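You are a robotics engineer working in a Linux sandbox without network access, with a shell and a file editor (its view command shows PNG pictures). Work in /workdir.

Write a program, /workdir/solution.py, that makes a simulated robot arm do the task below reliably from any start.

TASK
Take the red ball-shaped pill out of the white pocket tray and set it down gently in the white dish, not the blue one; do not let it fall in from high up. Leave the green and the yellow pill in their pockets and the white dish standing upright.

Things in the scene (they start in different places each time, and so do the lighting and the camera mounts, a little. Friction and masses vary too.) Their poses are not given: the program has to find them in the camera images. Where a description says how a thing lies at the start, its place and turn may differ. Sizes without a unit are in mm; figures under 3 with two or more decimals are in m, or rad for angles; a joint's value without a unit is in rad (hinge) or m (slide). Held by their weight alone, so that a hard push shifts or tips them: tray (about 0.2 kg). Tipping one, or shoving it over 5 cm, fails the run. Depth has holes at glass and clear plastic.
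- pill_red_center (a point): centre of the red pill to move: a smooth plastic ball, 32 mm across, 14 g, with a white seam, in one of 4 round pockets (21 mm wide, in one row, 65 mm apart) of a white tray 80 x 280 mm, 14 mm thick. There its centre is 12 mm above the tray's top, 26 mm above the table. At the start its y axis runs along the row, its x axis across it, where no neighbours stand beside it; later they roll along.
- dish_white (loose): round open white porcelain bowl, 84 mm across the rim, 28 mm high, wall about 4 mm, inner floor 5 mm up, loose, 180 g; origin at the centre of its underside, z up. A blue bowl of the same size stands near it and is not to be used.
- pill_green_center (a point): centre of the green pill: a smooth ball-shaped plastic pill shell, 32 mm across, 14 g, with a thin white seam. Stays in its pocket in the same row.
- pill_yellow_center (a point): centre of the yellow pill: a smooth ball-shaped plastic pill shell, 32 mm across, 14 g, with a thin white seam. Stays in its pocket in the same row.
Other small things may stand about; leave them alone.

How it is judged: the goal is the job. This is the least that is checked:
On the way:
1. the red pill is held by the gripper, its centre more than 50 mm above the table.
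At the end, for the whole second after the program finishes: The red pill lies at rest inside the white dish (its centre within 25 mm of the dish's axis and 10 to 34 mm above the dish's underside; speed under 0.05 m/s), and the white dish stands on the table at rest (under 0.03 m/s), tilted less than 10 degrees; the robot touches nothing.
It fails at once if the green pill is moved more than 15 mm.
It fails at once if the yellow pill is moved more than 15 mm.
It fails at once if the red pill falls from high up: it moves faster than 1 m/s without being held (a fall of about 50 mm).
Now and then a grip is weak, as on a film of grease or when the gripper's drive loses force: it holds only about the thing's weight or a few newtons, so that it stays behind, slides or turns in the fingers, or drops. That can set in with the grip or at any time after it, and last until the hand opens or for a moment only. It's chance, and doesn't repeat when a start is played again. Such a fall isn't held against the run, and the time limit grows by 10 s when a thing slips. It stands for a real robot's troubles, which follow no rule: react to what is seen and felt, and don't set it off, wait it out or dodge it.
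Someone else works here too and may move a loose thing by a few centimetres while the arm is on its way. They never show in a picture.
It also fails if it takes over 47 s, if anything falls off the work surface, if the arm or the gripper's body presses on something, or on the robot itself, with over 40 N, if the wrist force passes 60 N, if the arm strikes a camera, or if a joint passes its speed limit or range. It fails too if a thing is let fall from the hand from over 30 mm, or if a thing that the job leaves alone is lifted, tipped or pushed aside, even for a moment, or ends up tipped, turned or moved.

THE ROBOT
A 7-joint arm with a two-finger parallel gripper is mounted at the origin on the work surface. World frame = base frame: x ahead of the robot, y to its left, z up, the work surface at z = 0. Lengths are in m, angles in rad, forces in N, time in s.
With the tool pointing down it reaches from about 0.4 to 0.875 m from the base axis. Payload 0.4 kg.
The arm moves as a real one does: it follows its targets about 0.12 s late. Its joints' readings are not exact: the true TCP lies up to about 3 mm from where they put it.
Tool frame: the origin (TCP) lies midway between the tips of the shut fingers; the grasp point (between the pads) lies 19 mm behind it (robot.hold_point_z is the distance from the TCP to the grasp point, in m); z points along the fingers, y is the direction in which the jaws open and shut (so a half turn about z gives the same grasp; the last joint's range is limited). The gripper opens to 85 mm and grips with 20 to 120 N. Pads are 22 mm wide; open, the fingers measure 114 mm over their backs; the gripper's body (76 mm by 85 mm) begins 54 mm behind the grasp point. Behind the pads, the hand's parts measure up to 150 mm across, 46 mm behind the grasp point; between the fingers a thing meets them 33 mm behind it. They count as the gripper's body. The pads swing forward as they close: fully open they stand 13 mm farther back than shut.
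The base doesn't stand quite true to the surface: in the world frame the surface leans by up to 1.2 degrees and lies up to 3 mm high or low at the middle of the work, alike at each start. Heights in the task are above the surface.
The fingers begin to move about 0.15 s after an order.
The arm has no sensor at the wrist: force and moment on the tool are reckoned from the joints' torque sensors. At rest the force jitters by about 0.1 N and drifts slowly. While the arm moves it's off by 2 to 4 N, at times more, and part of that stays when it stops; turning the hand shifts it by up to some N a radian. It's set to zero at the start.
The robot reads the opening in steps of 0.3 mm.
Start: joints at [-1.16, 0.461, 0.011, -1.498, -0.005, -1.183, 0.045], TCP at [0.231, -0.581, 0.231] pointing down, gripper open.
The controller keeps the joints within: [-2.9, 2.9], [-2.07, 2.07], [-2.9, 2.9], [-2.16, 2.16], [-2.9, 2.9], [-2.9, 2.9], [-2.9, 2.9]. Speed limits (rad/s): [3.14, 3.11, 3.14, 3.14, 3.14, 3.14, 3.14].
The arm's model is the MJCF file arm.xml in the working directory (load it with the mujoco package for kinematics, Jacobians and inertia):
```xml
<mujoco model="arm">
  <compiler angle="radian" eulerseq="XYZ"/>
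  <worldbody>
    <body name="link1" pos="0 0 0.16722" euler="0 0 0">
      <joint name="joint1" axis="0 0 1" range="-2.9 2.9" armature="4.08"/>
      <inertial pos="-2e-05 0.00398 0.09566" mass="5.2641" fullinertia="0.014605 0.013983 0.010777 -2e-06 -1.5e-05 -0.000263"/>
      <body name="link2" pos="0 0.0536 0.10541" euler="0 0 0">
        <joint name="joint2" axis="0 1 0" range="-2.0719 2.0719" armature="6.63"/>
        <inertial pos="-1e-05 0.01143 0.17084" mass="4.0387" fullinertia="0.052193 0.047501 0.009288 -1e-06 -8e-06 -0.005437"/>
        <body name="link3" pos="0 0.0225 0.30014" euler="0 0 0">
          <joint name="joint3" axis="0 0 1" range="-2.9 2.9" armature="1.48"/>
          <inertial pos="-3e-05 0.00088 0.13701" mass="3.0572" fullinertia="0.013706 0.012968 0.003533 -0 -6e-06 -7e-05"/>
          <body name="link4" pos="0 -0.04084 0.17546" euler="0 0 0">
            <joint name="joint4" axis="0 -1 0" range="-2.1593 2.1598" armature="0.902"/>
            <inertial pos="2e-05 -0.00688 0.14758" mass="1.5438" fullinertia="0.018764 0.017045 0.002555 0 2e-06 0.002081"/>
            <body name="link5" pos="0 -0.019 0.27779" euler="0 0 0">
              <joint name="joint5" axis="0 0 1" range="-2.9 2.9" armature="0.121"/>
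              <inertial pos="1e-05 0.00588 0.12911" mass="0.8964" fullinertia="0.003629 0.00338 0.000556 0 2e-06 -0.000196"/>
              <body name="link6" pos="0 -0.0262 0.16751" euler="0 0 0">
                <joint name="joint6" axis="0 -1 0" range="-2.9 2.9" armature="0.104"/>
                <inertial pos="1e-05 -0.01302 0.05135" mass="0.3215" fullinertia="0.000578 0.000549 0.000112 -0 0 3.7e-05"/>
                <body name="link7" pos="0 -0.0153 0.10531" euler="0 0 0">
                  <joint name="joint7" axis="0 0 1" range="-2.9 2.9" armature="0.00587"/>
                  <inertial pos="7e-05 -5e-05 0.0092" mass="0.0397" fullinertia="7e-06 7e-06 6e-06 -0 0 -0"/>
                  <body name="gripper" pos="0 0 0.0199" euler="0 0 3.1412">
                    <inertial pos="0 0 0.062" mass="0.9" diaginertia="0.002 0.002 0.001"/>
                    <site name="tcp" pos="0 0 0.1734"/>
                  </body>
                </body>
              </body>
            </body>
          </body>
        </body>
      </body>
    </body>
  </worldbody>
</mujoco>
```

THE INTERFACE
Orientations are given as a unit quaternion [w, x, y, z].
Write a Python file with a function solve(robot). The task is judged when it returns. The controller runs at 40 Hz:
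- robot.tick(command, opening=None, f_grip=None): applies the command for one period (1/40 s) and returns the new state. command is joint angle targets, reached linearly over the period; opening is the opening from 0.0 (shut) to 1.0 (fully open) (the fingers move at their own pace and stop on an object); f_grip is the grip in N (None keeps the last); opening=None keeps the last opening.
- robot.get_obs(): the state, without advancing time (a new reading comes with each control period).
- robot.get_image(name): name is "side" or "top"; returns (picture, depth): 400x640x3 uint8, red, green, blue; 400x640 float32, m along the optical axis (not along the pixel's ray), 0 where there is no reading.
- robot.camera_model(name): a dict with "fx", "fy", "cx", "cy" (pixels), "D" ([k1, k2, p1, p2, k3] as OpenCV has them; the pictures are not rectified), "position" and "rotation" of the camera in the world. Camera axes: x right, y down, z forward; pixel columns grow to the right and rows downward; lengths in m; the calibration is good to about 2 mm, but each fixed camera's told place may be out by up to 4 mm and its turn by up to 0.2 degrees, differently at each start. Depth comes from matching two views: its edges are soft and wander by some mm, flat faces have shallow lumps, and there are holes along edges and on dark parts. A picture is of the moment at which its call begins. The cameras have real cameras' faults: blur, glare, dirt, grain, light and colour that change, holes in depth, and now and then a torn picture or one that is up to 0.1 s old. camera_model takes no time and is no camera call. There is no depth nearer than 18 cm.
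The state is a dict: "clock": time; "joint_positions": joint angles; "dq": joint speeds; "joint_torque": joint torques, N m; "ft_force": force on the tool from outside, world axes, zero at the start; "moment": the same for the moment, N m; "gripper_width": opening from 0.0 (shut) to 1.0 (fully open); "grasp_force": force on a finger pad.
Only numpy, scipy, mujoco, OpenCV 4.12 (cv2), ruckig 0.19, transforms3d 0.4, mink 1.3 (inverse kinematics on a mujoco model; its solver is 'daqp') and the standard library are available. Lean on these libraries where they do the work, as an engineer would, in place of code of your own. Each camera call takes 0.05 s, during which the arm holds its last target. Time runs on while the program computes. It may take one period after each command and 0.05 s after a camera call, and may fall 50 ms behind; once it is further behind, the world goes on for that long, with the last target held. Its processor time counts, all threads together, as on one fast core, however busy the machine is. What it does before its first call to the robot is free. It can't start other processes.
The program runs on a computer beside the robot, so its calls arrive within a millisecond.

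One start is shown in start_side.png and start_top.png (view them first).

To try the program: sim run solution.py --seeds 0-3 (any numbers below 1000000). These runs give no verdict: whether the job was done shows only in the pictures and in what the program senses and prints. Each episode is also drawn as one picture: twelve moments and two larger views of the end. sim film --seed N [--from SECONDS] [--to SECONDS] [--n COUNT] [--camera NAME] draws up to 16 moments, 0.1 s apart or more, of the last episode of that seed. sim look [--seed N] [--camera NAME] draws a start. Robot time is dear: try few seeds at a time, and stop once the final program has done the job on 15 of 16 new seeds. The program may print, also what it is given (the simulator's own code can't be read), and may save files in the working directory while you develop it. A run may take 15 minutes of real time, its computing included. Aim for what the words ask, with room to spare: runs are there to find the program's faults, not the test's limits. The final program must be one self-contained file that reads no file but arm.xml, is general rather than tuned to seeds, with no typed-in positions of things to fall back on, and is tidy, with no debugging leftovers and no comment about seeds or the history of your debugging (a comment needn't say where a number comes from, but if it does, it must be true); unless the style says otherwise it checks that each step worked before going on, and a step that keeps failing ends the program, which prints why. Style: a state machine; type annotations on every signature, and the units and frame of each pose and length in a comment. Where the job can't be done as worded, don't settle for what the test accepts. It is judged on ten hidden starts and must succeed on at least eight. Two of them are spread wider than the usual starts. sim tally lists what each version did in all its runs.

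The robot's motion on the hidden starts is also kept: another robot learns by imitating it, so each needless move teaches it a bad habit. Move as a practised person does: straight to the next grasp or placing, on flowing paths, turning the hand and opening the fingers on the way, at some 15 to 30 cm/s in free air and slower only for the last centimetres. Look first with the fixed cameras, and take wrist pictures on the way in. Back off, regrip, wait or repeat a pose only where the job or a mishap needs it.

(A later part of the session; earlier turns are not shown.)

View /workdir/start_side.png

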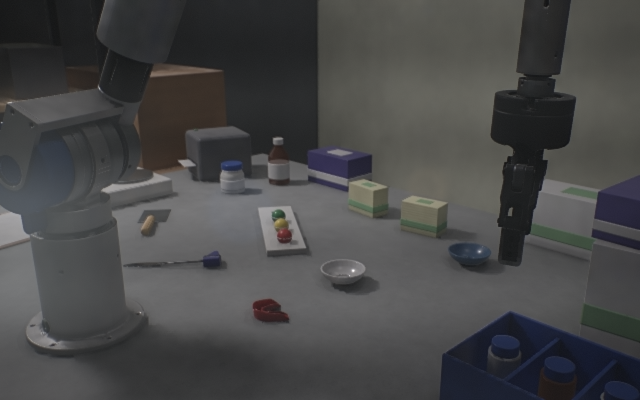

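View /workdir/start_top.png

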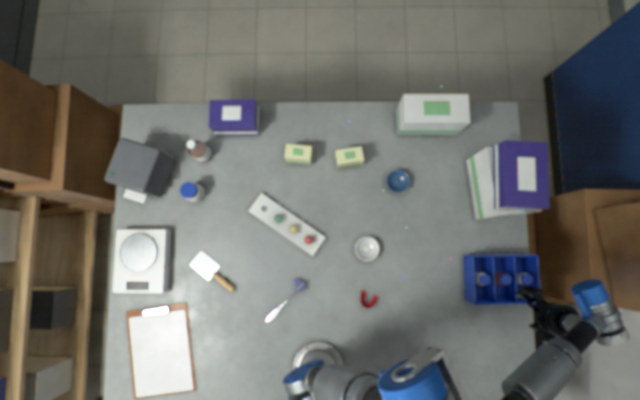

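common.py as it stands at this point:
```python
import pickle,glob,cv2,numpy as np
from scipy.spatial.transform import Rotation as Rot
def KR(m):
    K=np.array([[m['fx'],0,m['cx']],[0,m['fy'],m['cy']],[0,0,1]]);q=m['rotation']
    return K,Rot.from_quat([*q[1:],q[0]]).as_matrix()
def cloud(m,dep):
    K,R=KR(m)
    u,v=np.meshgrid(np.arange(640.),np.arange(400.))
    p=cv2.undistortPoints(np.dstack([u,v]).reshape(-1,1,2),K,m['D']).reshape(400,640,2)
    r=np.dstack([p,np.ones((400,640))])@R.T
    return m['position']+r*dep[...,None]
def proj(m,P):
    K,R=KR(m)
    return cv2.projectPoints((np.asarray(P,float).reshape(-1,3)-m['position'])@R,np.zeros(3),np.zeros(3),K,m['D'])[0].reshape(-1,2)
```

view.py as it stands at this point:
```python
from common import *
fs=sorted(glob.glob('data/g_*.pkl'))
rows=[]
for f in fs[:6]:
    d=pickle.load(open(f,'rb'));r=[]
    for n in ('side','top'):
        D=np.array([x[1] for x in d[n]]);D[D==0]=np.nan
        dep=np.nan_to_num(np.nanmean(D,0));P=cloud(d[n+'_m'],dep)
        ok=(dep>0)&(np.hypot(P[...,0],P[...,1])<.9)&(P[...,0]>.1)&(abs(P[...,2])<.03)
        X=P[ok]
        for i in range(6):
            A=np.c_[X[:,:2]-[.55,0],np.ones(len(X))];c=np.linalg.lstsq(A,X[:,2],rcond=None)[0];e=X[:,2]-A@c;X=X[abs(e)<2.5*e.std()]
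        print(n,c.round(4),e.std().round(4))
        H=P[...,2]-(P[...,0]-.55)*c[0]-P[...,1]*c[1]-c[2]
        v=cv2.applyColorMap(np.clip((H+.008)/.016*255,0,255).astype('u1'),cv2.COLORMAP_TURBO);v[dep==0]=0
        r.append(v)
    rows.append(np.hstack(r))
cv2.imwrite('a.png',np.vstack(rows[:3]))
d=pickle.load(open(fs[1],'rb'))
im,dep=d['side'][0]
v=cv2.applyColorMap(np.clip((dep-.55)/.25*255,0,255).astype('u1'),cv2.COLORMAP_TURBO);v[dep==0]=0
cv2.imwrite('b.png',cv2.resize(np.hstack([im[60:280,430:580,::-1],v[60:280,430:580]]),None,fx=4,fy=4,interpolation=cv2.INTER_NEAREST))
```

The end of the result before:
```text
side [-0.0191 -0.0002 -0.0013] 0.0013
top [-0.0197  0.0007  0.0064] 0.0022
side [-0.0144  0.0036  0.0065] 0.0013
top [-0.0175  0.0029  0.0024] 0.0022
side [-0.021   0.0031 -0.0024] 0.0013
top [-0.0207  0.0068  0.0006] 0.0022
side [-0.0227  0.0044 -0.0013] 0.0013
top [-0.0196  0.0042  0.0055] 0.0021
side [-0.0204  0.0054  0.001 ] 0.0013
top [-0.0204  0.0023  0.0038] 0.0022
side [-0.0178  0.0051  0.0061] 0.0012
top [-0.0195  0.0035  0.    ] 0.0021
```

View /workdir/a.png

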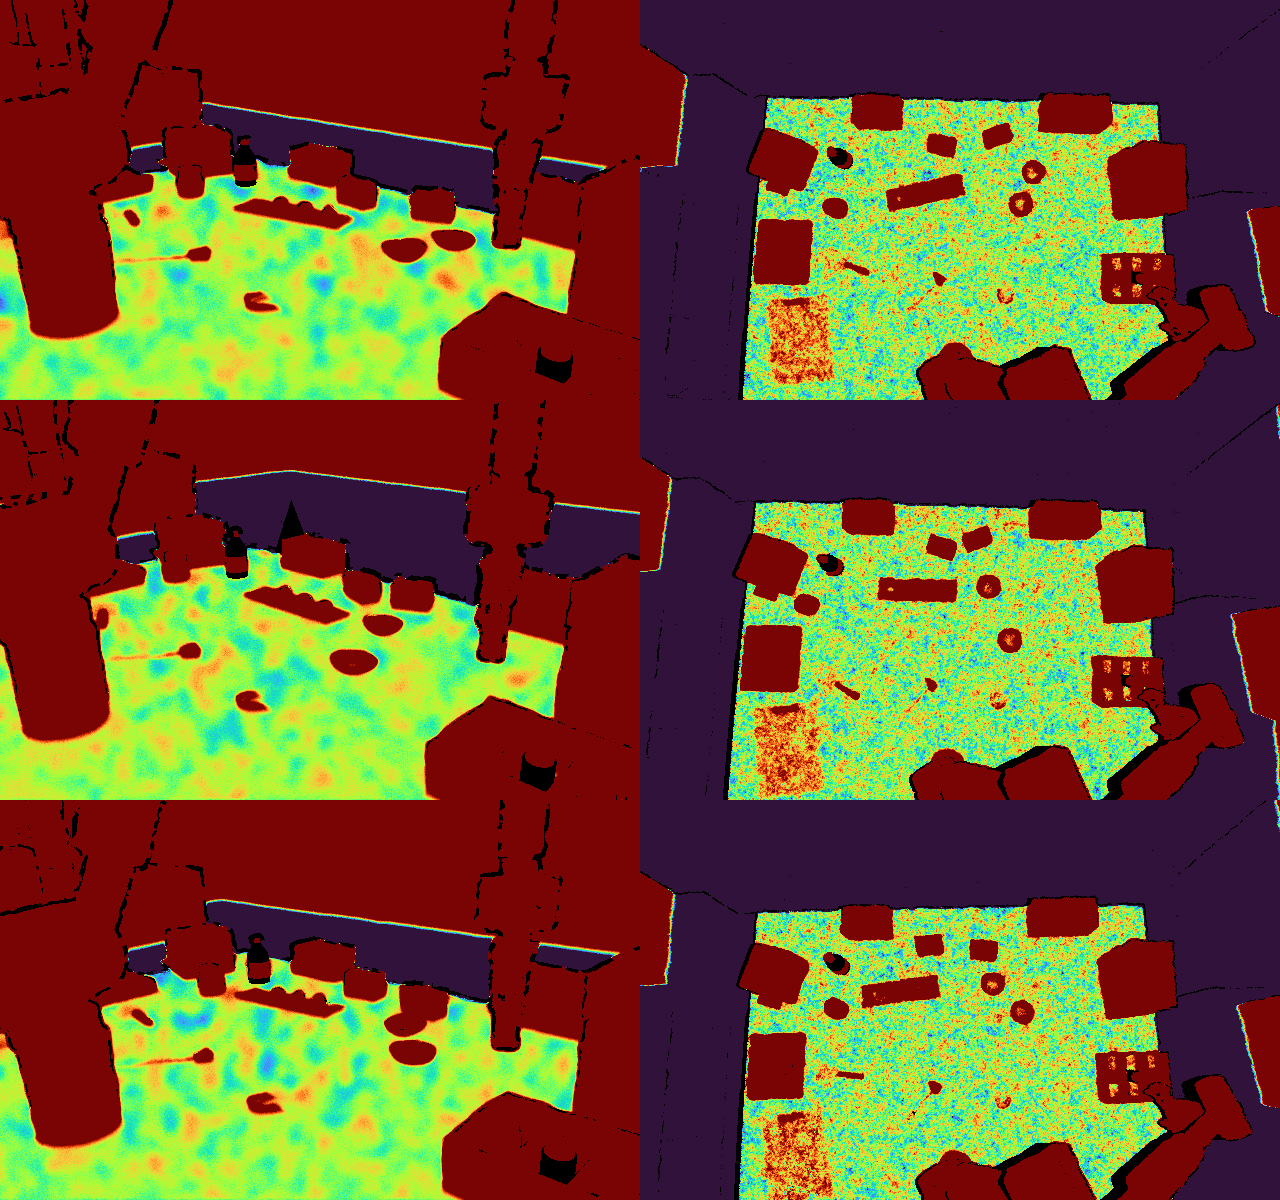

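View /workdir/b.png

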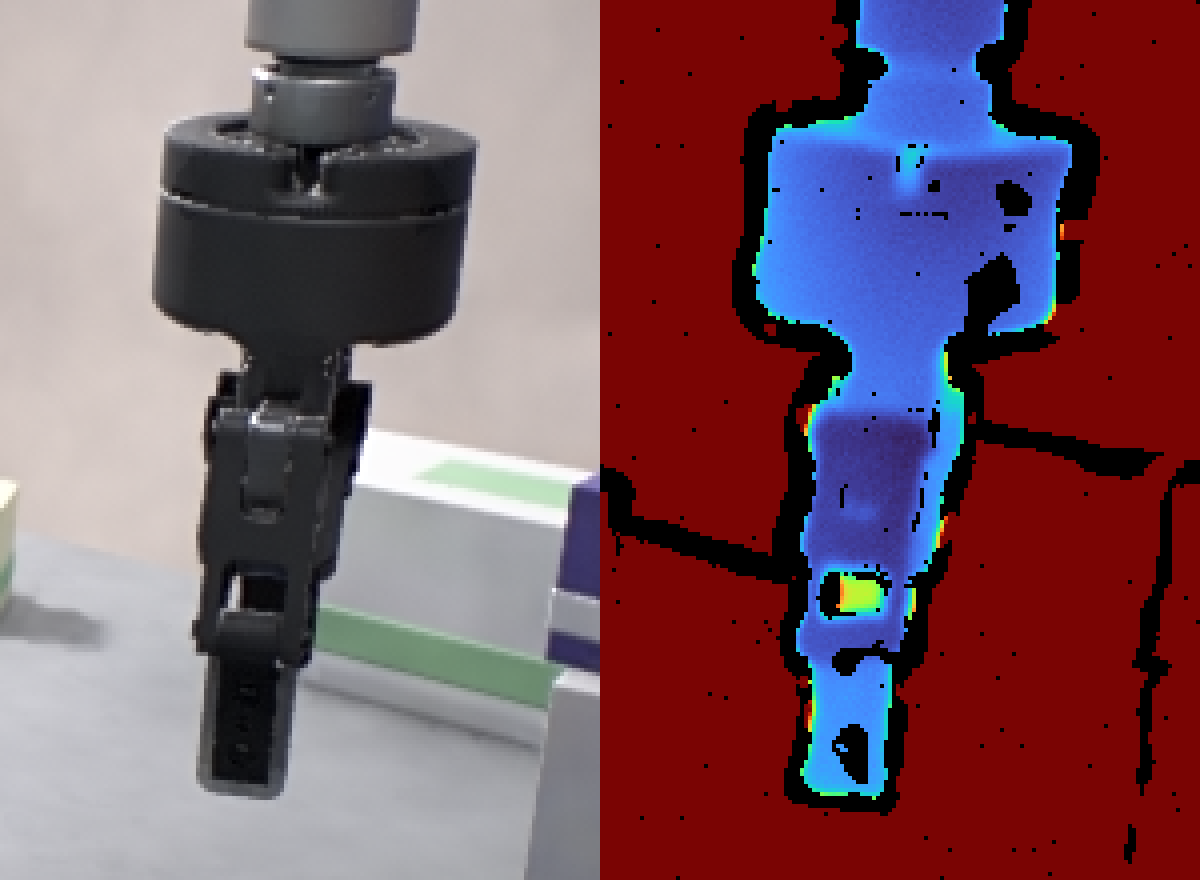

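```bash
cd /workdir; cat > view.py <<'E'
from common import *
from scipy.optimize import least_squares
import warnings; warnings.simplefilter('ignore')
fs=sorted(glob.glob('data/g_*.pkl'))
def prep(d,n):
    D=np.array([x[1] for x in d[n]]);D[D==0]=np.nan
    dep=np.nanmean(D,0);P=cloud(d[n+'_m'],dep)
    ok=(dep>0)&(np.hypot(P[...,0],P[...,1])<.9)&(P[...,0]>.1)&(abs(P[...,2])<.03)
    X=P[ok]
    for i in range(6):
        A=np.c_[X[:,:2]-[.55,0],np.ones(len(X))];c=np.linalg.lstsq(A,X[:,2],rcond=None)[0];e=X[:,2]-A@c;X=X[abs(e)<2.5*e.std()]
    P[...,2]-=(P[...,0]-.55)*c[0]+P[...,1]*c[1]+c[2]
    return P,c
canvas=np.full((900,1400,3),255,'u1'); crops=[]
prof=[]
for k,f in enumerate(fs[:6]):
    d=pickle.load(open(f,'rb'))
    P,c=prep(d,'top');Q,c2=prep(d,'side')
    H=np.nan_to_num(np.clip(P[...,2],-.01,.06)).astype('f4')
    r=np.hypot(*np.mgrid[-16:17,-16:17])*.0036
    T=np.interp(r,[0,.018,.037,.042,.048],[.006,.007,.024,.02,0]).astype('f4')
    s=cv2.matchTemplate(H,T,cv2.TM_SQDIFF,mask=(r<.057).astype('f4'))/(r<.057).sum()
    cr=[]
    for j in range(3):
        v,u=np.unravel_index(s.argmin(),s.shape);sc=np.sqrt(s.min());cv2.circle(s,(u,v),15,1,-1)
        xy=np.nanmean(P[v+14:v+19,u+14:u+19,:2],(0,1))
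        if j==2: print(' third',sc);break
        X=P[np.hypot(*(P[...,:2]-xy).transpose(2,0,1))<.056]
        f_=lambda p:X[:,2]-np.interp(np.hypot(*(X[:,:2]-p).T),[0,.018,.037,.042,.048],[.006,.007,.024,.02,0])
        xy=least_squares(f_,xy,x_scale=.001).x
        prof.append(np.c_[np.hypot(*(X[:,:2]-xy).T),X[:,2]])
        Y=Q[(np.hypot(*(Q[...,:2]-xy).transpose(2,0,1))<.06)&(Q[...,2]>.021)&(Q[...,2]<.04)]
        xs=least_squares(lambda p:np.hypot(*(Y[:,:2]-p).T)-.039,xy,x_scale=.001,loss='soft_l1',f_scale=.003).x
        print(k,j,round(sc,4),xy.round(4),(xs-xy).round(4),len(Y))
        Y=Q[(np.hypot(*(Q[...,:2]-xs).transpose(2,0,1))<.06)]
        for a,b in zip(np.hypot(*(Y[:,:2]-xs).T),Y[:,2]): cv2.circle(canvas,(int(a*1e4)+700,int(400-b*1e4)),1,(0,0,200))
        for a,b in prof[-1]: cv2.circle(canvas,(int(a*1e4),int(400-b*1e4)),1,(200,0,0))
        for n,p,cc in (('top',xy,c),('side',xs,c2)):
            t=np.linspace(0,6.283,24);C=np.c_[p[0]+.042*np.cos(t),p[1]+.042*np.sin(t)];C=np.c_[C,.027+(C[:,0]-.55)*cc[0]+C[:,1]*cc[1]+cc[2]]
            px=proj(d[n+'_m'],C);o=px.mean(0).astype(int);w=16 if n=='top' else 32
            im=cv2.resize(d[n][0][0][o[1]-w:o[1]+w,o[0]-w:o[0]+w,::-1],(256,256),interpolation=cv2.INTER_CUBIC)
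            for q in px: cv2.circle(im,tuple(((q-o+w+.5)*128/w).astype(int)),1,(0,0,255),-1)
            cr.append(im)
    crops.append(np.hstack(cr))
pr=np.vstack(prof)
print([(i,round(1000*np.median(pr[abs(pr[:,0]*1000-i)<1,1]),1)) for i in range(2,56,2)])
cv2.imwrite('a.png',canvas[:520]);cv2.imwrite('b.png',np.vstack(crops))
E
python view.py
```

View /workdir/a.png

View /workdir/b.png

```text
0 0 0.0038 [ 0.5509 -0.2253] [0.0024 0.0104] 204
0 1 0.0055 [ 0.6704 -0.2711] [0.0008 0.0095] 110
 third 0.008243603538581237
1 0 0.0037 [ 0.4423 -0.2143] [-0.0016  0.0065] 176
1 1 0.0041 [ 0.6368 -0.1369] [-0.0112  0.0054] 81
 third 0.007868729789825332
2 0 0.0047 [ 0.5337 -0.2473] [ 0.0006 -0.0021] 142
2 1 0.005 [ 0.6413 -0.1434] [ 0.0013 -0.0021] 175
 third 0.008243050753730314
3 0 0.0034 [ 0.4948 -0.2876] [0.0008 0.0004] 256
3 1 0.0044 [ 0.6008 -0.2352] [-0.0028  0.0038] 188
 third 0.00787108882351125
4 0 0.0044 [ 0.4767 -0.2977] [-0.0007  0.0066] 234
4 1 0.0052 [ 0.6325 -0.186 ] [0.0009 0.0066] 248
 third 0.009471625981220482
5 0 0.0041 [ 0.5511 -0.2306] [-0.0028  0.0042] 213
5 1 0.0042 [ 0.4448 -0.1879] [-0.0007 -0.0002] 273
 third 0.008186045973917087
[(2, np.float64(4.5)), (4, np.float64(5.1)), (6, np.float64(5.4)), (8, np.float64(5.4)), (10, np.float64(5.4)), (12, np.float64(6.3)), (14, np.float64(6.7)), (16, np.float64(7.5)), (18, np.float64(8.3)), (20, np.float64(9.8)), (22, np.float64(10.5)), (24, np.float64(12.4)), (26, np.float64(13.0)), (28, np.float64(15.1)), (30, np.float64(16.3)), (32, np.float64(18.9)), (34, np.float64(19.6)), (36, np.float64(20.3)), (38, np.float64(19.7)), (40, np.float64(18.1)), (42, np.float64(13.3)), (44, np.float64(6.9)), (46, np.float64(2.9)), (48, np.float64(1.3)), (50, np.float64(0.3)), (52, np.float64(0.1)), (54, np.float64(0.1))]
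```

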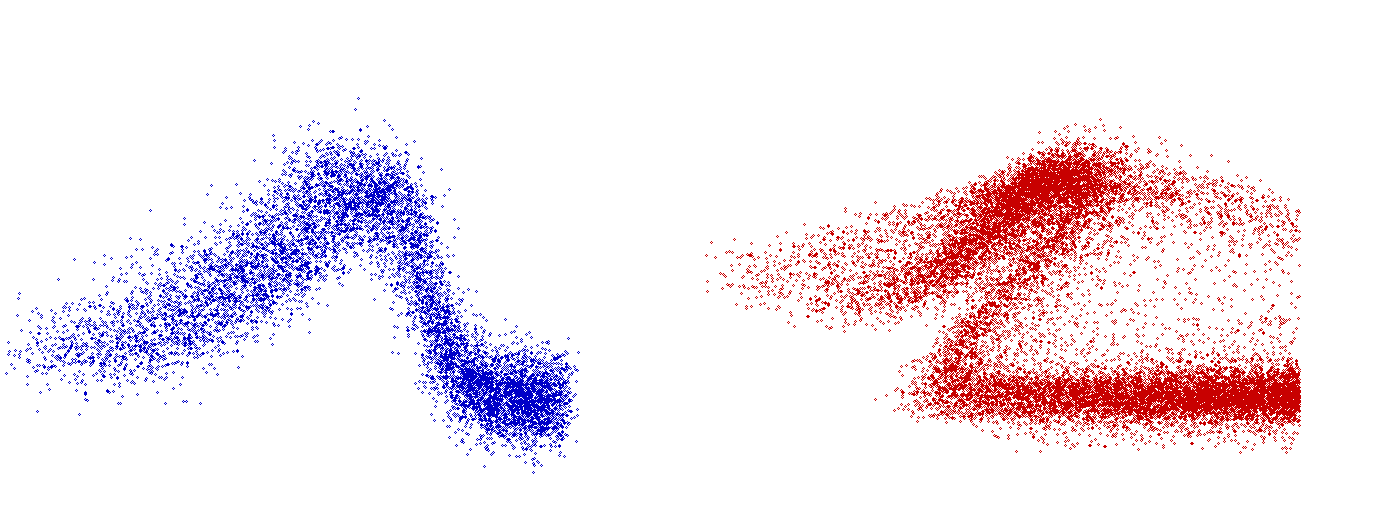

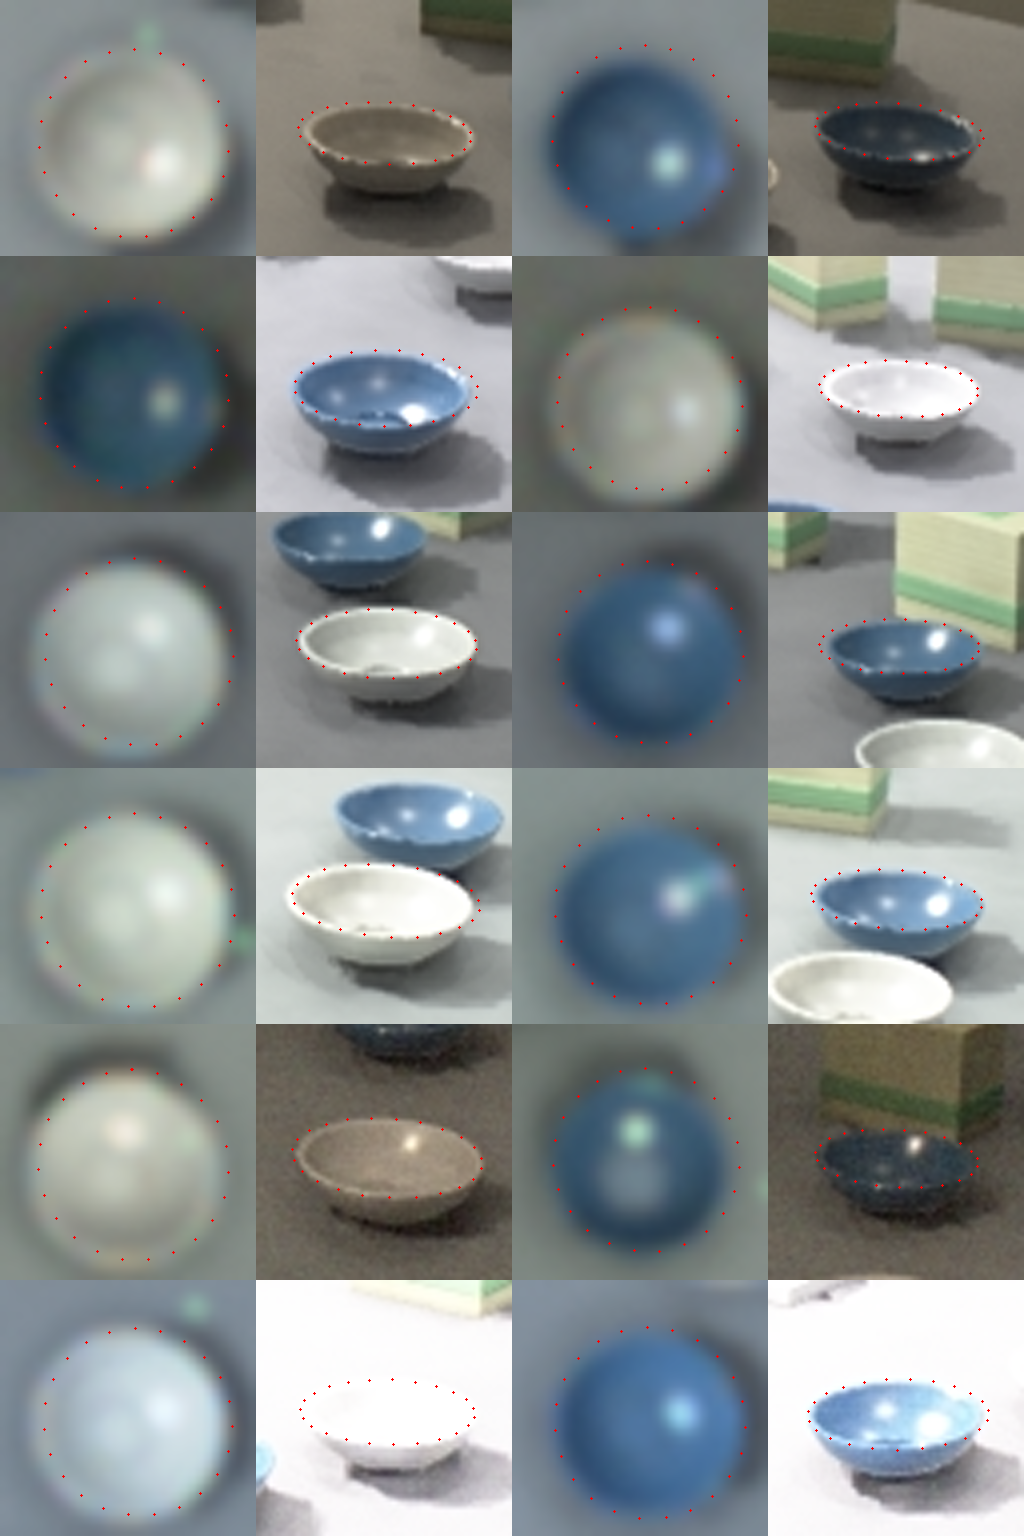

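```bash
cd /workdir; cat > p_head.py <<'E'
"""Move the red pill from its pocket tray into the white dish.

Units are m, rad, N and s. Unless a comment says otherwise, points and poses are in the
TABLE frame: the base frame turned and shifted slightly, so that the measured work surface
is z = 0. A pose is [x, y, z, yaw]: the TCP, with the tool pointing at the surface, and the
heading of the line along which the jaws open.
"""
from __future__ import annotations

from collections.abc import Callable
from dataclasses import dataclass
from enum import Enum, auto
from typing import Any

import cv2
import mink
import mujoco
import numpy as np
import ruckig
from scipy.optimize import least_squares
from scipy.spatial.transform import Rotation

Array = np.ndarray
cv2.setNumThreads(1)

PERIOD = 1 / 40                 # s, one control step

# Things (m; heights above the surface).
PILL_RADIUS = 0.016
PILL_IN_POCKET = 0.026          # height of the pill's centre
PILL_IN_DISH = 0.021            # height of the pill's centre
TRAY_TOP = 0.014
DISH_RADIUS = 0.042
# A dish as the depth camera's soft edges show it: height against distance from its axis.
DISH_PROFILE = ((0.0, 0.011, 0.020, 0.028, 0.033, 0.037, 0.040, 0.045, 0.049),
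                (0.005, 0.006, 0.010, 0.015, 0.019, 0.020, 0.018, 0.004, 0.0))

# Hand (m).
STROKE = 0.085                  # gap between the pads, fully open
PAD_WIDTH = 0.022
PAD_THICKNESS = 0.007


class Failure(Exception):
    """A step cannot be done; the message says why."""


def planar(a: Array, b: Array) -> Array:
    """Distance in the surface's plane between points a and b (m); broadcasts."""
    return np.hypot(a[..., 0] - b[..., 0], a[..., 1] - b[..., 1])


E
cat > p_see.py <<'E'
# ------------------------------------------------------------------------------ seeing

@dataclass
class View:
    """What a camera saw."""
    colour: Array   # 400 x 640 x 3, RGB, balanced so that the surface is grey
    points: Array   # 400 x 640 x 3, m, table frame; NaN where there is no depth


class Camera:
    """A fixed camera. Its pose is in the base frame until level() puts it in the table frame."""

    def __init__(self, robot: Any, name: str) -> None:
        model = robot.camera_model(name)
        self.robot, self.name = robot, name
        self.focal = model["fx"]                                    # pixels
        self.matrix = np.array([[model["fx"], 0, model["cx"]], [0, model["fy"], model["cy"]], [0, 0, 1]])
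        self.distortion = np.asarray(model["D"], float)
        self.position = np.asarray(model["position"], float)        # m
        self.rotation = Rotation.from_quat(np.roll(model["rotation"], -1)).as_matrix()
        across, down = cv2.initInverseRectificationMap(self.matrix, self.distortion, None, np.eye(3),
                                                       (640, 400), cv2.CV_32FC1)
        self.unit_rays = cv2.merge([across, down, np.ones_like(down)])   # camera frame, z = 1
        self.gains = np.ones(3, np.float32)

    def expose(self, count: int) -> tuple[Array, Array]:
        """Mean picture and mean depth (m, NaN in holes) of count frames."""
        frames = [self.robot.get_image(self.name) for _ in range(count)]
        picture = sum(p.astype(np.float32) for p, _ in frames) / count
        readings = sum((d > 0).astype(np.float32) for _, d in frames)
        return picture, sum(d for _, d in frames) / np.where(readings > 0, readings, np.nan)

    def develop(self, picture: Array, depth: Array) -> View:
        pose = np.c_[self.rotation, self.position]
        return View(cv2.transform(picture, np.diag(self.gains)),
                    cv2.transform(self.unit_rays * depth[..., None], pose))

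    def look(self, count: int = 1) -> View:
        return self.develop(*self.expose(count))

    def level(self) -> tuple[View, Array]:
        """Measure the surface and refer the camera's pose and colours to it.

        Returns the view, and the surface as [dz/dx, dz/dy, z at the base axis] in the base frame.
        """
        picture, depth = self.expose(2)
        points = self.develop(picture, depth).points[::3, ::3].reshape(-1, 3)
        near = (np.hypot(points[:, 0], points[:, 1]) < 0.9) & (points[:, 0] > 0.1) & (abs(points[:, 2]) < 0.03)
        if near.sum() < 500:
            raise Failure(f"the {self.name} camera does not show the work surface")
        terms, heights = np.c_[points[near, :2], np.ones(near.sum())], points[near, 2]
        flat = np.ones(len(heights), bool)
        for _ in range(6):
            plane = np.linalg.lstsq(terms[flat], heights[flat], rcond=None)[0]
            error = heights - terms @ plane
            flat = abs(error) < 2.3 * error[flat].std()
        grey = np.median(picture[::3, ::3].reshape(-1, 3)[near][flat], axis=0) + 1
        self.gains = (grey.mean() / grey).astype(np.float32)
        turn, origin = table_frame(plane)
        self.rotation, self.position = turn.T @ self.rotation, turn.T @ (self.position - origin)
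        return self.develop(picture, depth), plane

    def project(self, points: Array) -> Array:
        """Pixels (n x 2: column, row) of points (n x 3, m)."""
        local = (np.reshape(points, (-1, 3)) - self.position) @ self.rotation
        return cv2.projectPoints(local, np.zeros(3), np.zeros(3), self.matrix, self.distortion)[0][:, 0]

    def ray(self, pixel: Array) -> Array:
        """Unit direction of a pixel's line of sight."""
        flat = cv2.undistortPoints(np.array([[pixel]], float), self.matrix, self.distortion)[0, 0]
        ray = self.rotation @ np.append(flat, 1.0)
        return ray / np.linalg.norm(ray)

    def at_height(self, pixel: Array, height: float) -> Array:
        """The point (m) where a pixel's line of sight passes a height (m)."""
        ray = self.ray(pixel)
        return self.position + ray * (height - self.position[2]) / ray[2]

    def pixel_size(self, point: Array) -> float:
        """Width (m) that one pixel covers at a point (m)."""
        return float((point - self.position) @ self.rotation[:, 2] / self.focal)


def table_frame(plane: Array) -> tuple[Array, Array]:
    """Axes and origin (m) of the table frame in the base frame, for z = plane . [x, y, 1]."""
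    return Rotation.from_rotvec([plane[1], -plane[0], 0.0]).as_matrix(), np.array([0.0, 0.0, plane[2]])


def patch(image: Array, centre: Array, half: int, zoom: int) -> Array:
    """The image within half pixels of centre (column, row), enlarged; centre lands on the middle pixel."""
    size = 2 * half * zoom + 1
    warp = np.array([[1 / zoom, 0, centre[0] - half], [0, 1 / zoom, centre[1] - half]])
    return cv2.warpAffine(image, warp, (size, size), flags=cv2.INTER_LINEAR | cv2.WARP_INVERSE_MAP,
                          borderMode=cv2.BORDER_REPLICATE)


def redness(colour: Array) -> Array:
    """About 0.3 to 0.7 on red things; near or below 0 on grey, yellow, brown and blue ones."""
    red, green, blue = cv2.split(colour)
    return (red - green - 0.7 * abs(green - blue)) / (red + green + 20)


def find_pill(camera: Camera, view: View) -> tuple[Array, float] | None:
    """Pixel and rough height (m) of the red pill's centre: a red, round thing of the pill's size."""
    red = redness(view.colour)
    mask = ((cv2.blur(red, (3, 3)) > 0.12) & ~(view.points[..., 2] > 0.07)).astype(np.uint8)
    mask = cv2.morphologyEx(mask, cv2.MORPH_CLOSE, np.ones((3, 3), np.uint8))
    count, labels, boxes, centres = cv2.connectedComponentsWithStats(mask)
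    best, best_score = None, 0.0
    for label in range(1, count):
        left, top, width, height, area = boxes[label]
        if area < 15 or max(width, height) > 40:
            continue
        box = np.s_[top:top + height, left:left + width]
        inside = labels[box] == label
        points = view.points[box][inside]
        points = points[np.isfinite(points[:, 2])]
        if len(points) < 5:
            continue
        summit = np.percentile(points[:, 2], 90)
        if not 0.022 < summit < 0.055:
            continue
        peak = np.percentile(red[box][inside], 80)
        zoom, half = 4, max(width, height) // 2 + 3
        blob = (patch(red, centres[label], half, zoom) > 0.5 * peak).astype(np.uint8)
        blob &= cv2.dilate(patch(mask, centres[label], half, zoom), np.ones((9, 9), np.uint8))
        centre, radius = cv2.minEnclosingCircle(cv2.findNonZero(blob))
        size = radius / zoom * camera.pixel_size(np.median(points, axis=0)) / PILL_RADIUS
        fill = blob.sum() / (np.pi * radius ** 2)
        score = peak * fill * (1 - abs(size - 1))
        if DEBUG: print(camera.name,centres[label].round(),'summit %.3f peak %.2f size %.2f fill %.2f'%(summit,peak,size,fill))
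        if 0.7 < size < 1.35 and fill > 0.45 and score > best_score:
            best_score = score
            best = centres[label] + np.array(centre) / zoom - half, summit - 0.8 * PILL_RADIUS
    return best


def row_heading(view: View, pill: Array) -> float:
    """Heading (rad) of the row of pockets: the line through the pill (m) with most tray and pills on it."""
    points = view.points[(planar(view.points, pill) < 0.22) & (view.points[..., 2] < 0.05)]
    headings = np.radians(np.arange(0, 180, 2.0))
    aside = np.outer(np.cos(headings), points[:, 1] - pill[1]) - np.outer(np.sin(headings), points[:, 0] - pill[0])
    raised = np.where(points[:, 2] > 0.008, points[:, 2], 0.0) ** 2
    return float(headings[np.argmax(np.maximum(0, 1 - abs(aside) / PILL_RADIUS) @ raised)])


def find_dishes(camera: Camera, view: View) -> list[tuple[Array, bool]]:
    """Centre (m, on the surface) of each dish in a view from above, and whether it is white."""
    heights = np.clip(view.points[..., 2], -0.02, 0.05)
    known = np.isfinite(heights).astype(np.float32)
    heights = np.nan_to_num(heights)
    radii = np.hypot(*np.mgrid[-16:17, -16:17]) * camera.position[2] / camera.focal
    disc = (radii < DISH_RADIUS + 0.012).astype(np.float32)
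    shape = np.interp(radii, *DISH_PROFILE).astype(np.float32)
    seen = cv2.filter2D(known, -1, disc)
    misfit = (cv2.filter2D(heights ** 2, -1, disc) - 2 * cv2.filter2D(heights, -1, disc * shape)
              + cv2.filter2D(known, -1, disc * shape ** 2)) / np.maximum(seen, 1)
    misfit[seen < 0.5 * disc.sum()] = 1.0
    dishes = []
    for _ in range(2):
        lowest, _, pixel, _ = cv2.minMaxLoc(misfit)
        if DEBUG: print('dish misfit',np.sqrt(lowest))
        if lowest > 0.0068 ** 2:
            break
        cv2.circle(misfit, pixel, 18, 1.0, -1)
        centre = camera.at_height(np.array(pixel), 0.015)[:2]
        points = view.points[planar(view.points, centre) < DISH_RADIUS + 0.012]
        centre = least_squares(lambda c: points[:, 2] - np.interp(planar(points, c), *DISH_PROFILE), centre,
                               x_scale=0.001, loss="soft_l1", f_scale=0.005).x
        red, _, blue = np.median(patch(view.colour, np.array(pixel), 6, 1), axis=(0, 1))
        if DEBUG: print(' red/blue',red/blue)
        dishes.append((np.append(centre, 0.0), bool(red > 0.8 * blue)))
    return dishes


E
cat > t1.py <<'E'
import pickle,glob,time
DEBUG=True
exec(open('p_head.py').read()+open('p_see.py').read())
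class Fake:
    def __init__(s,d): s.d=d;s.i={'top':0,'side':0}
    def camera_model(s,n): return s.d[n+'_m']
    def get_image(s,n): s.i[n]+=1; return s.d[n][(s.i[n]-1)%4]
rows=[]
for f in sorted(glob.glob('data/g_*.pkl')):
    r=Fake(pickle.load(open(f,'rb')));t=time.process_time()
    top,side=Camera(r,'top'),Camera(r,'side')
    t0=time.process_time()
    vt,pt=top.level();vs,ps=side.level();t1=time.process_time()
    a=find_pill(top,vt);b=find_pill(side,vs);t2=time.process_time()
    A=top.at_height(a[0],.026);B=side.at_height(b[0],.026)
    h=row_heading(vt,A);t3=time.process_time();ds=find_dishes(top,vt);t4=time.process_time()
    print(A.round(4),(B-A).round(4),a[1],b[1],np.degrees(h),ds,np.diff([t,t0,t1,t2,t3,t4]).round(3));print()
    c=[]
    for cam,v,p in((top,vt,a),(side,vs,b)):
        im=np.clip(patch(v.colour,p[0],16,8),0,255).astype('u1')[:,:,::-1].copy()
        cv2.circle(im,(128,128),int(8*.016/cam.pixel_size(A)),(0,255,0));c.append(im)
    rows.append(np.vstack(c))
cv2.imwrite('a.png',np.hstack(rows))
print(top.unit_rays[10,10],cv2.undistortPoints(np.array([[[10.,10]]]),top.matrix,top.distortion))
E
python t1.py
```

View /workdir/a.png

```text
top [275. 193.] summit 0.044 peak 0.31 size 0.76 fill 0.97
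side [280. 203.] summit 0.035 peak 0.33 size 0.84 fill 0.75
dish misfit 0.003946692870285083
 red/blue 1.1169231
dish misfit 0.00475167517558637
 red/blue 0.61731577
[0.5792 0.154  0.026 ] [0.0037 0.0062 0.    ] 0.030770343 0.022156168 102.0 [(array([ 0.54939704, -0.22469806,  0.        ]), True), (array([ 0.66923461, -0.27033725,  0.        ]), False)] [0.101 0.028 0.007 0.019 0.202]

top [286. 189.] summit 0.041 peak 0.38 size 0.80 fill 0.93
side [304. 200.] summit 0.035 peak 0.32 size 0.86 fill 0.87
dish misfit 0.003464848152635155
 red/blue 1.0178869
dish misfit 0.003928398784952906
 red/blue 0.5280323
[0.6178 0.0885 0.026 ] [-0.0052  0.0016 -0.    ] 0.027809843 0.021923687 90.0 [(array([ 0.63536837, -0.13551517,  0.        ]), True), (array([ 0.44216465, -0.2134954 ,  0.        ]), False)] [0.239 0.018 0.009 0.01  0.186]

top [286. 186.] summit 0.042 peak 0.41 size 0.82 fill 0.92
side [319. 201.] summit 0.036 peak 0.35 size 0.90 fill 0.83
dish misfit 0.004273201248198932
 red/blue 1.0509326
dish misfit 0.004311945800436146
 red/blue 0.5680751
[0.6297 0.0965 0.026 ] [ 0.0083 -0.0035  0.    ] 0.029680789 0.022803623 100.0 [(array([ 0.53303446, -0.24719683,  0.        ]), True), (array([ 0.64012605, -0.14316524,  0.        ]), False)] [0.247 0.017 0.006 0.008 0.192]

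top [286. 222.] summit 0.043 peak 0.23 size 0.82 fill 0.97
side [275. 215.] summit 0.037 peak 0.35 size 0.87 fill 0.73
dish misfit 0.00413280330002974
 red/blue 0.605035
dish misfit 0.0041824308897783526
 red/blue 1.0802873
[0.5005 0.0804 0.026 ] [-0.0017 -0.002   0.    ] 0.029982202 0.024660915 64.0 [(array([ 0.60018056, -0.23406492,  0.        ]), False), (array([ 0.49481162, -0.2860352 ,  0.        ]), True)] [0.24  0.013 0.005 0.009 0.167]

top [290. 204.] summit 0.041 peak 0.37 size 0.82 fill 0.98
side [301. 206.] summit 0.033 peak 0.40 size 0.92 fill 0.92
dish misfit 0.003764635373546208
 red/blue 1.0703214
dish misfit 0.004017133197371385
 red/blue 0.65914655
[0.5664 0.092  0.026 ] [0.001  0.0036 0.    ] 0.028224282 0.020324986 64.0 [(array([ 0.47584793, -0.29712312,  0.        ]), True), (array([ 0.63137228, -0.18569034,  0.        ]), False)] [0.243 0.013 0.005 0.013 0.171]

top [281. 190.] summit 0.036 peak 0.36 size 0.82 fill 0.92
side [307. 212.] summit 0.034 peak 0.31 size 0.82 fill 0.69
dish misfit 0.0033786270514285423
 red/blue 1.0552365
dish misfit 0.0034759611702350627
 red/blue 0.5787278
[0.6054 0.1049 0.026 ] [-0.0046 -0.0071  0.    ] 0.023149323 0.02121634 92.0 [(array([ 0.55002478, -0.22999329,  0.        ]), True), (array([ 0.44379723, -0.18690088,  0.        ]), False)] [0.238 0.013 0.005 0.014 0.171]

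[-0.97843665 -0.6204447   1.        ] [[[-0.97843663 -0.62044472]]]
```

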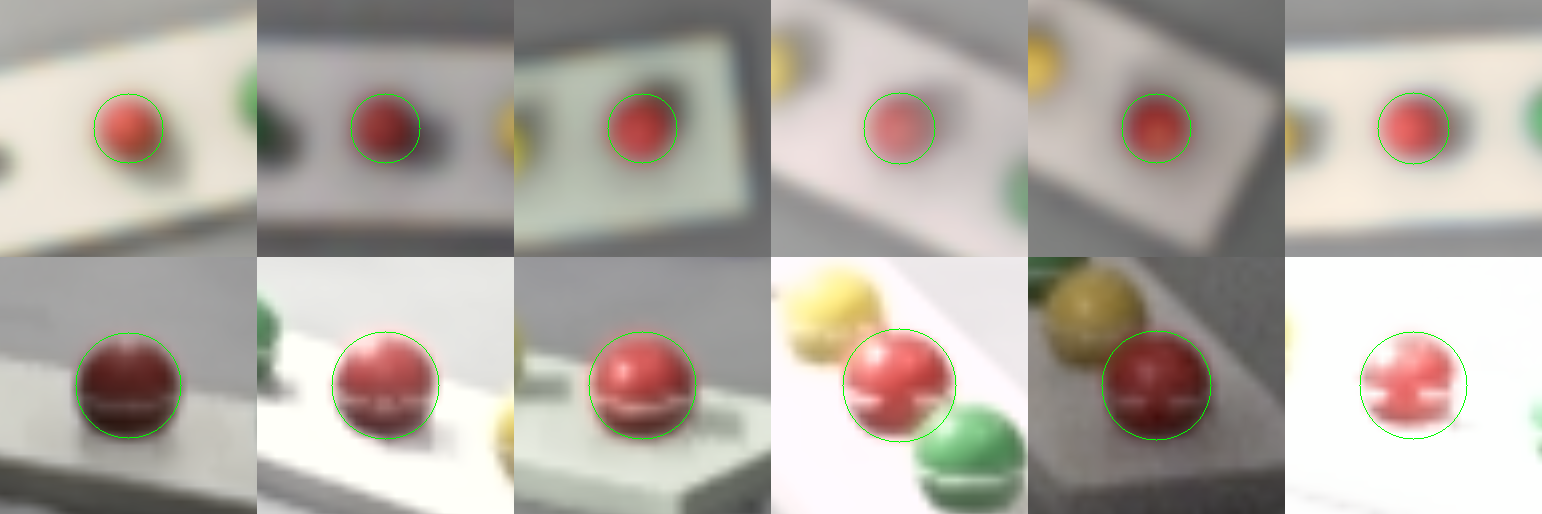

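```bash
cd /workdir; python - <<'E'
s=open('p_see.py').read()
s=s.replace('''        across, down = cv2.initInverseRectificationMap(self.matrix, self.distortion, None, np.eye(3),
                                                       (640, 400), cv2.CV_32FC1)
        self.unit_rays = cv2.merge([across, down, np.ones_like(down)])   # camera frame, z = 1
''','''        coarse = np.dstack(np.meshgrid(np.arange(-4.5, 648, 8), np.arange(-4.5, 408, 8)))     # pixels
        flat = cv2.undistortPoints(coarse.reshape(-1, 1, 2), self.matrix, self.distortion).reshape(coarse.shape)
        flat = cv2.resize(flat, None, fx=8, fy=8)[8:-8, 8:-8]
        self.unit_rays = np.dstack([flat, np.ones((400, 640))]).astype(np.float32)   # camera frame, z = 1
''').replace('0.5 * peak','0.4 * peak')
open('p_see.py','w').write(s)
E
python t1.py | tail -4
cat > p_arm.py <<'E'
# ------------------------------------------------------------------------------ moving

@dataclass
class Stroke:
    """A rest-to-rest shift of the pose. Strokes that overlap in time add up to one flowing path."""
    shift: Array                # [m, m, m, rad]
    bow: Array                  # [m, m, m, rad], departure from the straight line at half way
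    profile: ruckig.Trajectory  # share of the shift done, against time
    start: float                # s, path time

    @property
    def end(self) -> float:
        return self.start + self.profile.duration

    def at(self, time: float) -> Array:
        share = self.profile.at_time(min(max(time - self.start, 0.0), self.profile.duration))[0][0]
        return share * self.shift + 4 * share * (1 - share) * self.bow


def make_stroke(shift: Array, speed: float, start: float, bow: Array | None = None) -> Stroke:
    """A jerk-limited stroke by shift [m, m, m, rad] at up to speed (m/s), from path time start (s)."""
    length = max(np.linalg.norm(shift[:3]), 0.18 * abs(shift[3]), 1e-4)      # m
    limits = ruckig.InputParameter(1)
    limits.current_position, limits.target_position = [0.0], [1.0]
    limits.max_velocity, limits.max_acceleration, limits.max_jerk = [speed / length], [0.8 / length], [5.0 / length]
    profile = ruckig.Trajectory(1)
    ruckig.Ruckig(1).calculate(limits, profile)
    return Stroke(np.array(shift, float), np.zeros(4) if bow is None else bow, profile, start)


class Arm:
    """Plays strokes on the robot and keeps its latest readings."""

    def __init__(self, robot: Any, model: mujoco.MjModel, plane: Array) -> None:
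        self.robot = robot
        self.state = robot.get_obs()
        self.turn, self.origin = table_frame(plane)
        self.commanded = mink.Configuration(model, np.array(self.state["joint_positions"]))
        self.sensed = mink.Configuration(model)
        self.tool_task = mink.FrameTask("tcp", "site", position_cost=1.0, orientation_cost=0.3)
        self.posture_task = mink.PostureTask(model, cost=[0, 0, 0.01, 0, 0, 0, 0])     # keeps the elbow up
        self.posture_task.set_target(self.commanded.q)
        self.limits = [mink.ConfigurationLimit(model, min_distance_from_limits=0.02),
                       mink.VelocityLimit(model, {model.joint(i).name: 1.2 for i in range(model.njnt)})]
        self.rest = self.pose()         # where the strokes start from
        self.strokes: list[Stroke] = []
        self.time = 0.0                 # s, path time: it stands still while a picture is taken
        self.gap_order = STROKE         # m

    def pose(self) -> Array:
        """The pose that the joint readings give."""
        self.sensed.update(np.array(self.state["joint_positions"]))
        tcp = self.sensed.get_transform_frame_to_world("tcp", "site")
        jaws = self.turn.T @ tcp.rotation().as_matrix()[:, 1]
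        return np.append(self.turn.T @ (tcp.translation() - self.origin), np.arctan2(jaws[1], jaws[0]))

    def planned(self, time: float) -> Array:
        """The pose planned for a path time (s)."""
        return self.rest + sum(stroke.at(time) for stroke in self.strokes)

    @property
    def goal(self) -> Array:
        return self.rest + sum(stroke.shift for stroke in self.strokes)

    @property
    def end(self) -> float:
        return max([self.time] + [stroke.end for stroke in self.strokes])

    @property
    def gap(self) -> float:
        """Gap between the pads (m)."""
        return self.state["gripper_width"] * STROKE

    def tick(self) -> None:
        """Advance along the path by one control step."""
        self.time += PERIOD
        self.rest = self.rest + sum(s.shift for s in self.strokes if s.end <= self.time)
        self.strokes = [s for s in self.strokes if s.end > self.time]
        pose = self.planned(self.time)
        jaws, down = np.array([np.cos(pose[3]), np.sin(pose[3]), 0.0]), np.array([0.0, 0.0, -1.0])
        axes = self.turn @ np.column_stack([np.cross(jaws, down), jaws, down])
        self.tool_task.set_target(mink.SE3.from_rotation_and_translation(
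            mink.SO3.from_matrix(axes), self.turn @ pose[:3] + self.origin))
        for _ in range(2):
            velocity = mink.solve_ik(self.commanded, [self.tool_task, self.posture_task], PERIOD, "daqp",
                                     damping=1e-5, limits=self.limits)
            self.commanded.integrate_inplace(velocity, PERIOD)
        self.state = self.robot.tick(self.commanded.q, opening=self.gap_order / STROKE, f_grip=GRIP_FORCE)


E
cat > rec.py <<'E'
import pickle,time,os,traceback
class Rec:
    def __init__(s,r): s.r=r;s.log=[];s.imgs=[];s.notes={};s.hold_point_z=r.hold_point_z;s.models={n:r.camera_model(n) for n in('top','side')}
    def get_obs(s): return s.r.get_obs()
    def camera_model(s,n): return s.r.camera_model(n)
    def get_image(s,n):
        o=s.r.get_obs();x=s.r.get_image(n);s.imgs.append((n,o,x));return x
    def tick(s,c,opening=None,f_grip=None):
        o=s.r.tick(c,opening=opening,f_grip=f_grip);s.log.append((np.array(c),opening,o));return o
    def save(s,tag):
        key='%03d'%(abs(s.models['top']['position'][0])*1e6%1000)
        pickle.dump(dict(log=s.log,imgs=s.imgs,models=s.models,notes=s.notes),open('data/%s_%s.pkl'%(tag,key),'wb'));print('saved',tag,key)
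E
cat > e1.py <<'E'
DEBUG=False
GRIP_FORCE=40.
def solve(robot):
    model=mujoco.MjModel.from_xml_path('arm.xml')
    r=Rec(robot)
    try: go(r,model)
    finally: r.save('e1')
def go(r,model):
    top,side=Camera(r,'top'),Camera(r,'side')
    vt,pt=top.level();vs,ps=side.level()
    A=top.at_height(find_pill(top,vt)[0],.026);B=side.at_height(find_pill(side,vs)[0],.026)
    P=.6*A+.4*B;h=row_heading(vt,A);dish=[c for c,w in find_dishes(top,vt) if w][0]
    arm=Arm(r,model,(pt+ps)/2);r.notes.update(P=P,A=A,B=B,plane=(pt+ps)/2,dish=dish)
    print('t',arm.state['clock'],arm.rest,P,A-B,pt,ps,dish)
    yaw=arm.rest[3]+(h+np.pi/2-arm.rest[3]+np.pi/2)%np.pi-np.pi/2
    def mv(g,v,extra=.3):
        arm.strokes.append(make_stroke(np.array(g)-arm.goal,v,arm.time));e=arm.end+extra
        while arm.time<e: arm.tick()
    arm.gap_order=.054
    arm.strokes.append(make_stroke(np.r_[P[:2],.1,yaw]-arm.goal,.3,0))
    while arm.time<1.2: arm.tick()
    side.look()
    mv(arm.goal,.1,0)
    mv(np.r_[P[:2],.055,yaw],.15,.5);side.look();top.look();print('hover',arm.pose()-arm.goal,arm.gap)
    mv(np.r_[P[:2],.022,yaw],.06,.4);side.look()
    f0=arm.state['ft_force'][2]
    arm.strokes.append(make_stroke(np.array([0,0,-.02,0]),.008,arm.time))
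    while arm.strokes:
        arm.tick()
        if arm.state['ft_force'][2]-f0>6:break
    arm.rest=arm.planned(arm.time);arm.strokes=[];z=arm.pose()[2];print('touch',arm.state['clock'],arm.pose(),arm.state['ft_force'],f0)
    r.notes['touch']=z
    mv(np.r_[P[:2],z+.0085,yaw],.03,.3);side.look()
    arm.gap_order=0
    for i in range(30): arm.tick()
    print('grip',arm.gap,arm.state['grasp_force']);side.look()
    zg=arm.goal[2]
    mv(np.r_[P[:2],.08,yaw],.2,0);mv(np.r_[dish[:2],.08,yaw],.3,0);mv(np.r_[dish[:2],.05,yaw],.2,.4);side.look();top.look()
    mv(np.r_[dish[:2],zg+.002,yaw],.06,.4);side.look()
    f0=arm.state['ft_force'][2]
    arm.strokes.append(make_stroke(np.array([0,0,-.014,0]),.008,arm.time))
    while arm.strokes:
        arm.tick()
        if arm.state['ft_force'][2]-f0>5:break
    arm.rest=arm.planned(arm.time);arm.strokes=[];z=arm.pose()[2];print('touch dish',arm.state['clock'],z-zg,arm.state['ft_force'],f0)
    mv(np.r_[dish[:2],z+.002,yaw],.03,.1);side.look()
    arm.gap_order=.039
    for i in range(16): arm.tick()
    mv(np.r_[dish[:2],.1,yaw],.2,.3);side.look();top.look()
E
cat p_head.py p_see.py p_arm.py rec.py e1.py > exp.py; sim run exp.py --seeds 0-2
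```

```text
 red/blue 0.5787278
[0.6052 0.105  0.026 ] [-0.0038 -0.0063  0.    ] 0.023149233 0.021216258 92.0 [(array([ 0.55002467, -0.22999527,  0.        ]), True), (array([ 0.44379584, -0.18690273,  0.        ]), False)] [0.017 0.049 0.029 0.037 0.17 ]

[-0.97845244 -0.6204548   1.        ] [[[-0.97843663 -0.62044472]]]
seed 0: ran (17.92 s, 0.05 s of it while the program computed)
  peaks (forces smoothed over 0.04 s; joint_speed as a share of its limit): {'wrist_N': 10.7, 'joint_speed': 0.31}
  printed:
    t 0.2 [ 0.2262578  -0.57936399  0.22397272 -2.76273673] [0.49993306 0.07966865 0.026     ] [0.0017405  0.00153869 0.        ] [-0.01997037  0.00407153  0.01653154] [-0.02273393  0.0042469   0.01117533] [ 0.49446911 -0.28631031  0.        ]
    hover [-2.97901776e-04  3.74354945e-05 -6.80741690e-04  6.28308934e+00] 0.05392622950819673
    touch 7.1 [0.49998092 0.07969726 0.01247925 2.72279372] [ 1.02188022 -0.87960988  5.95291248] -0.12458377540499811
    grip 0.02947131147540984 39.42746579647064
    touch dish 14.575 -0.005318898924944568 [ 2.15233304 -1.53619034  6.40611929] 0.3301735303017125
    saved e1 707
seed 1: ran (17.65 s, 0.05 s of it while the program computed)
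  peaks (forces smoothed over 0.04 s; joint_speed as a share of its limit): {'wrist_N': 7.61, 'joint_speed': 0.21}
  printed:
    t 0.25 [ 0.22636779 -0.57916745  0.22760287 -2.7626736 ] [0.63277448 0.09511607 0.026     ] [-8.76386492e-03  2.98895263e-03 -5.55111512e-17] [-0.02082333  0.0069057   0.01208239] [-0.02060527  0.00304458  0.0090666 ] [ 0.53139933 -0.24545387  0.        ]
    hover [-2.50077614e-04  3.00282936e-05 -7.62051265e-04  1.07700694e-04] 0.05392622950819673
    touch 6.925 [ 0.63278191  0.09538477  0.01605357 -3.00197993] [-0.95300492  1.13583421  7.7088992 ] 0.8595206470016085
    grip 0.02947131147540984 39.445876479148865
    touch dish 14.3 -0.005360266076994479 [-0.87455286  1.06963753  6.17287825] 0.43439883881129404
    saved e1 111
seed 2: ran (18.0 s, 0.05 s of it while the program computed)
  peaks (forces smoothed over 0.04 s; joint_speed as a share of its limit): {'wrist_N': 8.63, 'joint_speed': 0.24}; upsets: ['dish_white was moved 19 mm at 2.5 s']
  printed:
    t 0.25 [ 0.22753795 -0.57956002  0.22287058 -2.76271484] [0.61548602 0.0889671  0.026     ] [ 0.00527001 -0.00129065  0.        ] [-0.01755869  0.00284128  0.01211046] [-0.01389815  0.00369026  0.01420668] [ 0.63546016 -0.13527331  0.        ]
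    hover [-2.71129701e-04  6.70222324e-05 -7.49660317e-04  6.28320575e+00] 0.05392622950819673
    touch 7.575 [0.61546414 0.08916056 0.0103342  3.10703334] [-2.32788655 -0.19093605  8.04714031] 1.2416281572984462
    grip 0.02947131147540984 39.42094087600708
    touch dish 14.625 -0.005293696571286564 [-0.03808752  1.0417526   6.90559775] 1.3732911351279031
    saved e1 844
seed 0 drawn, picture: /workdir/pics/film_9_0.png
seed 1 drawn, picture: /workdir/pics/film_9_1.png
seed 2 drawn, picture: /workdir/pics/film_9_2.png
3 run
```

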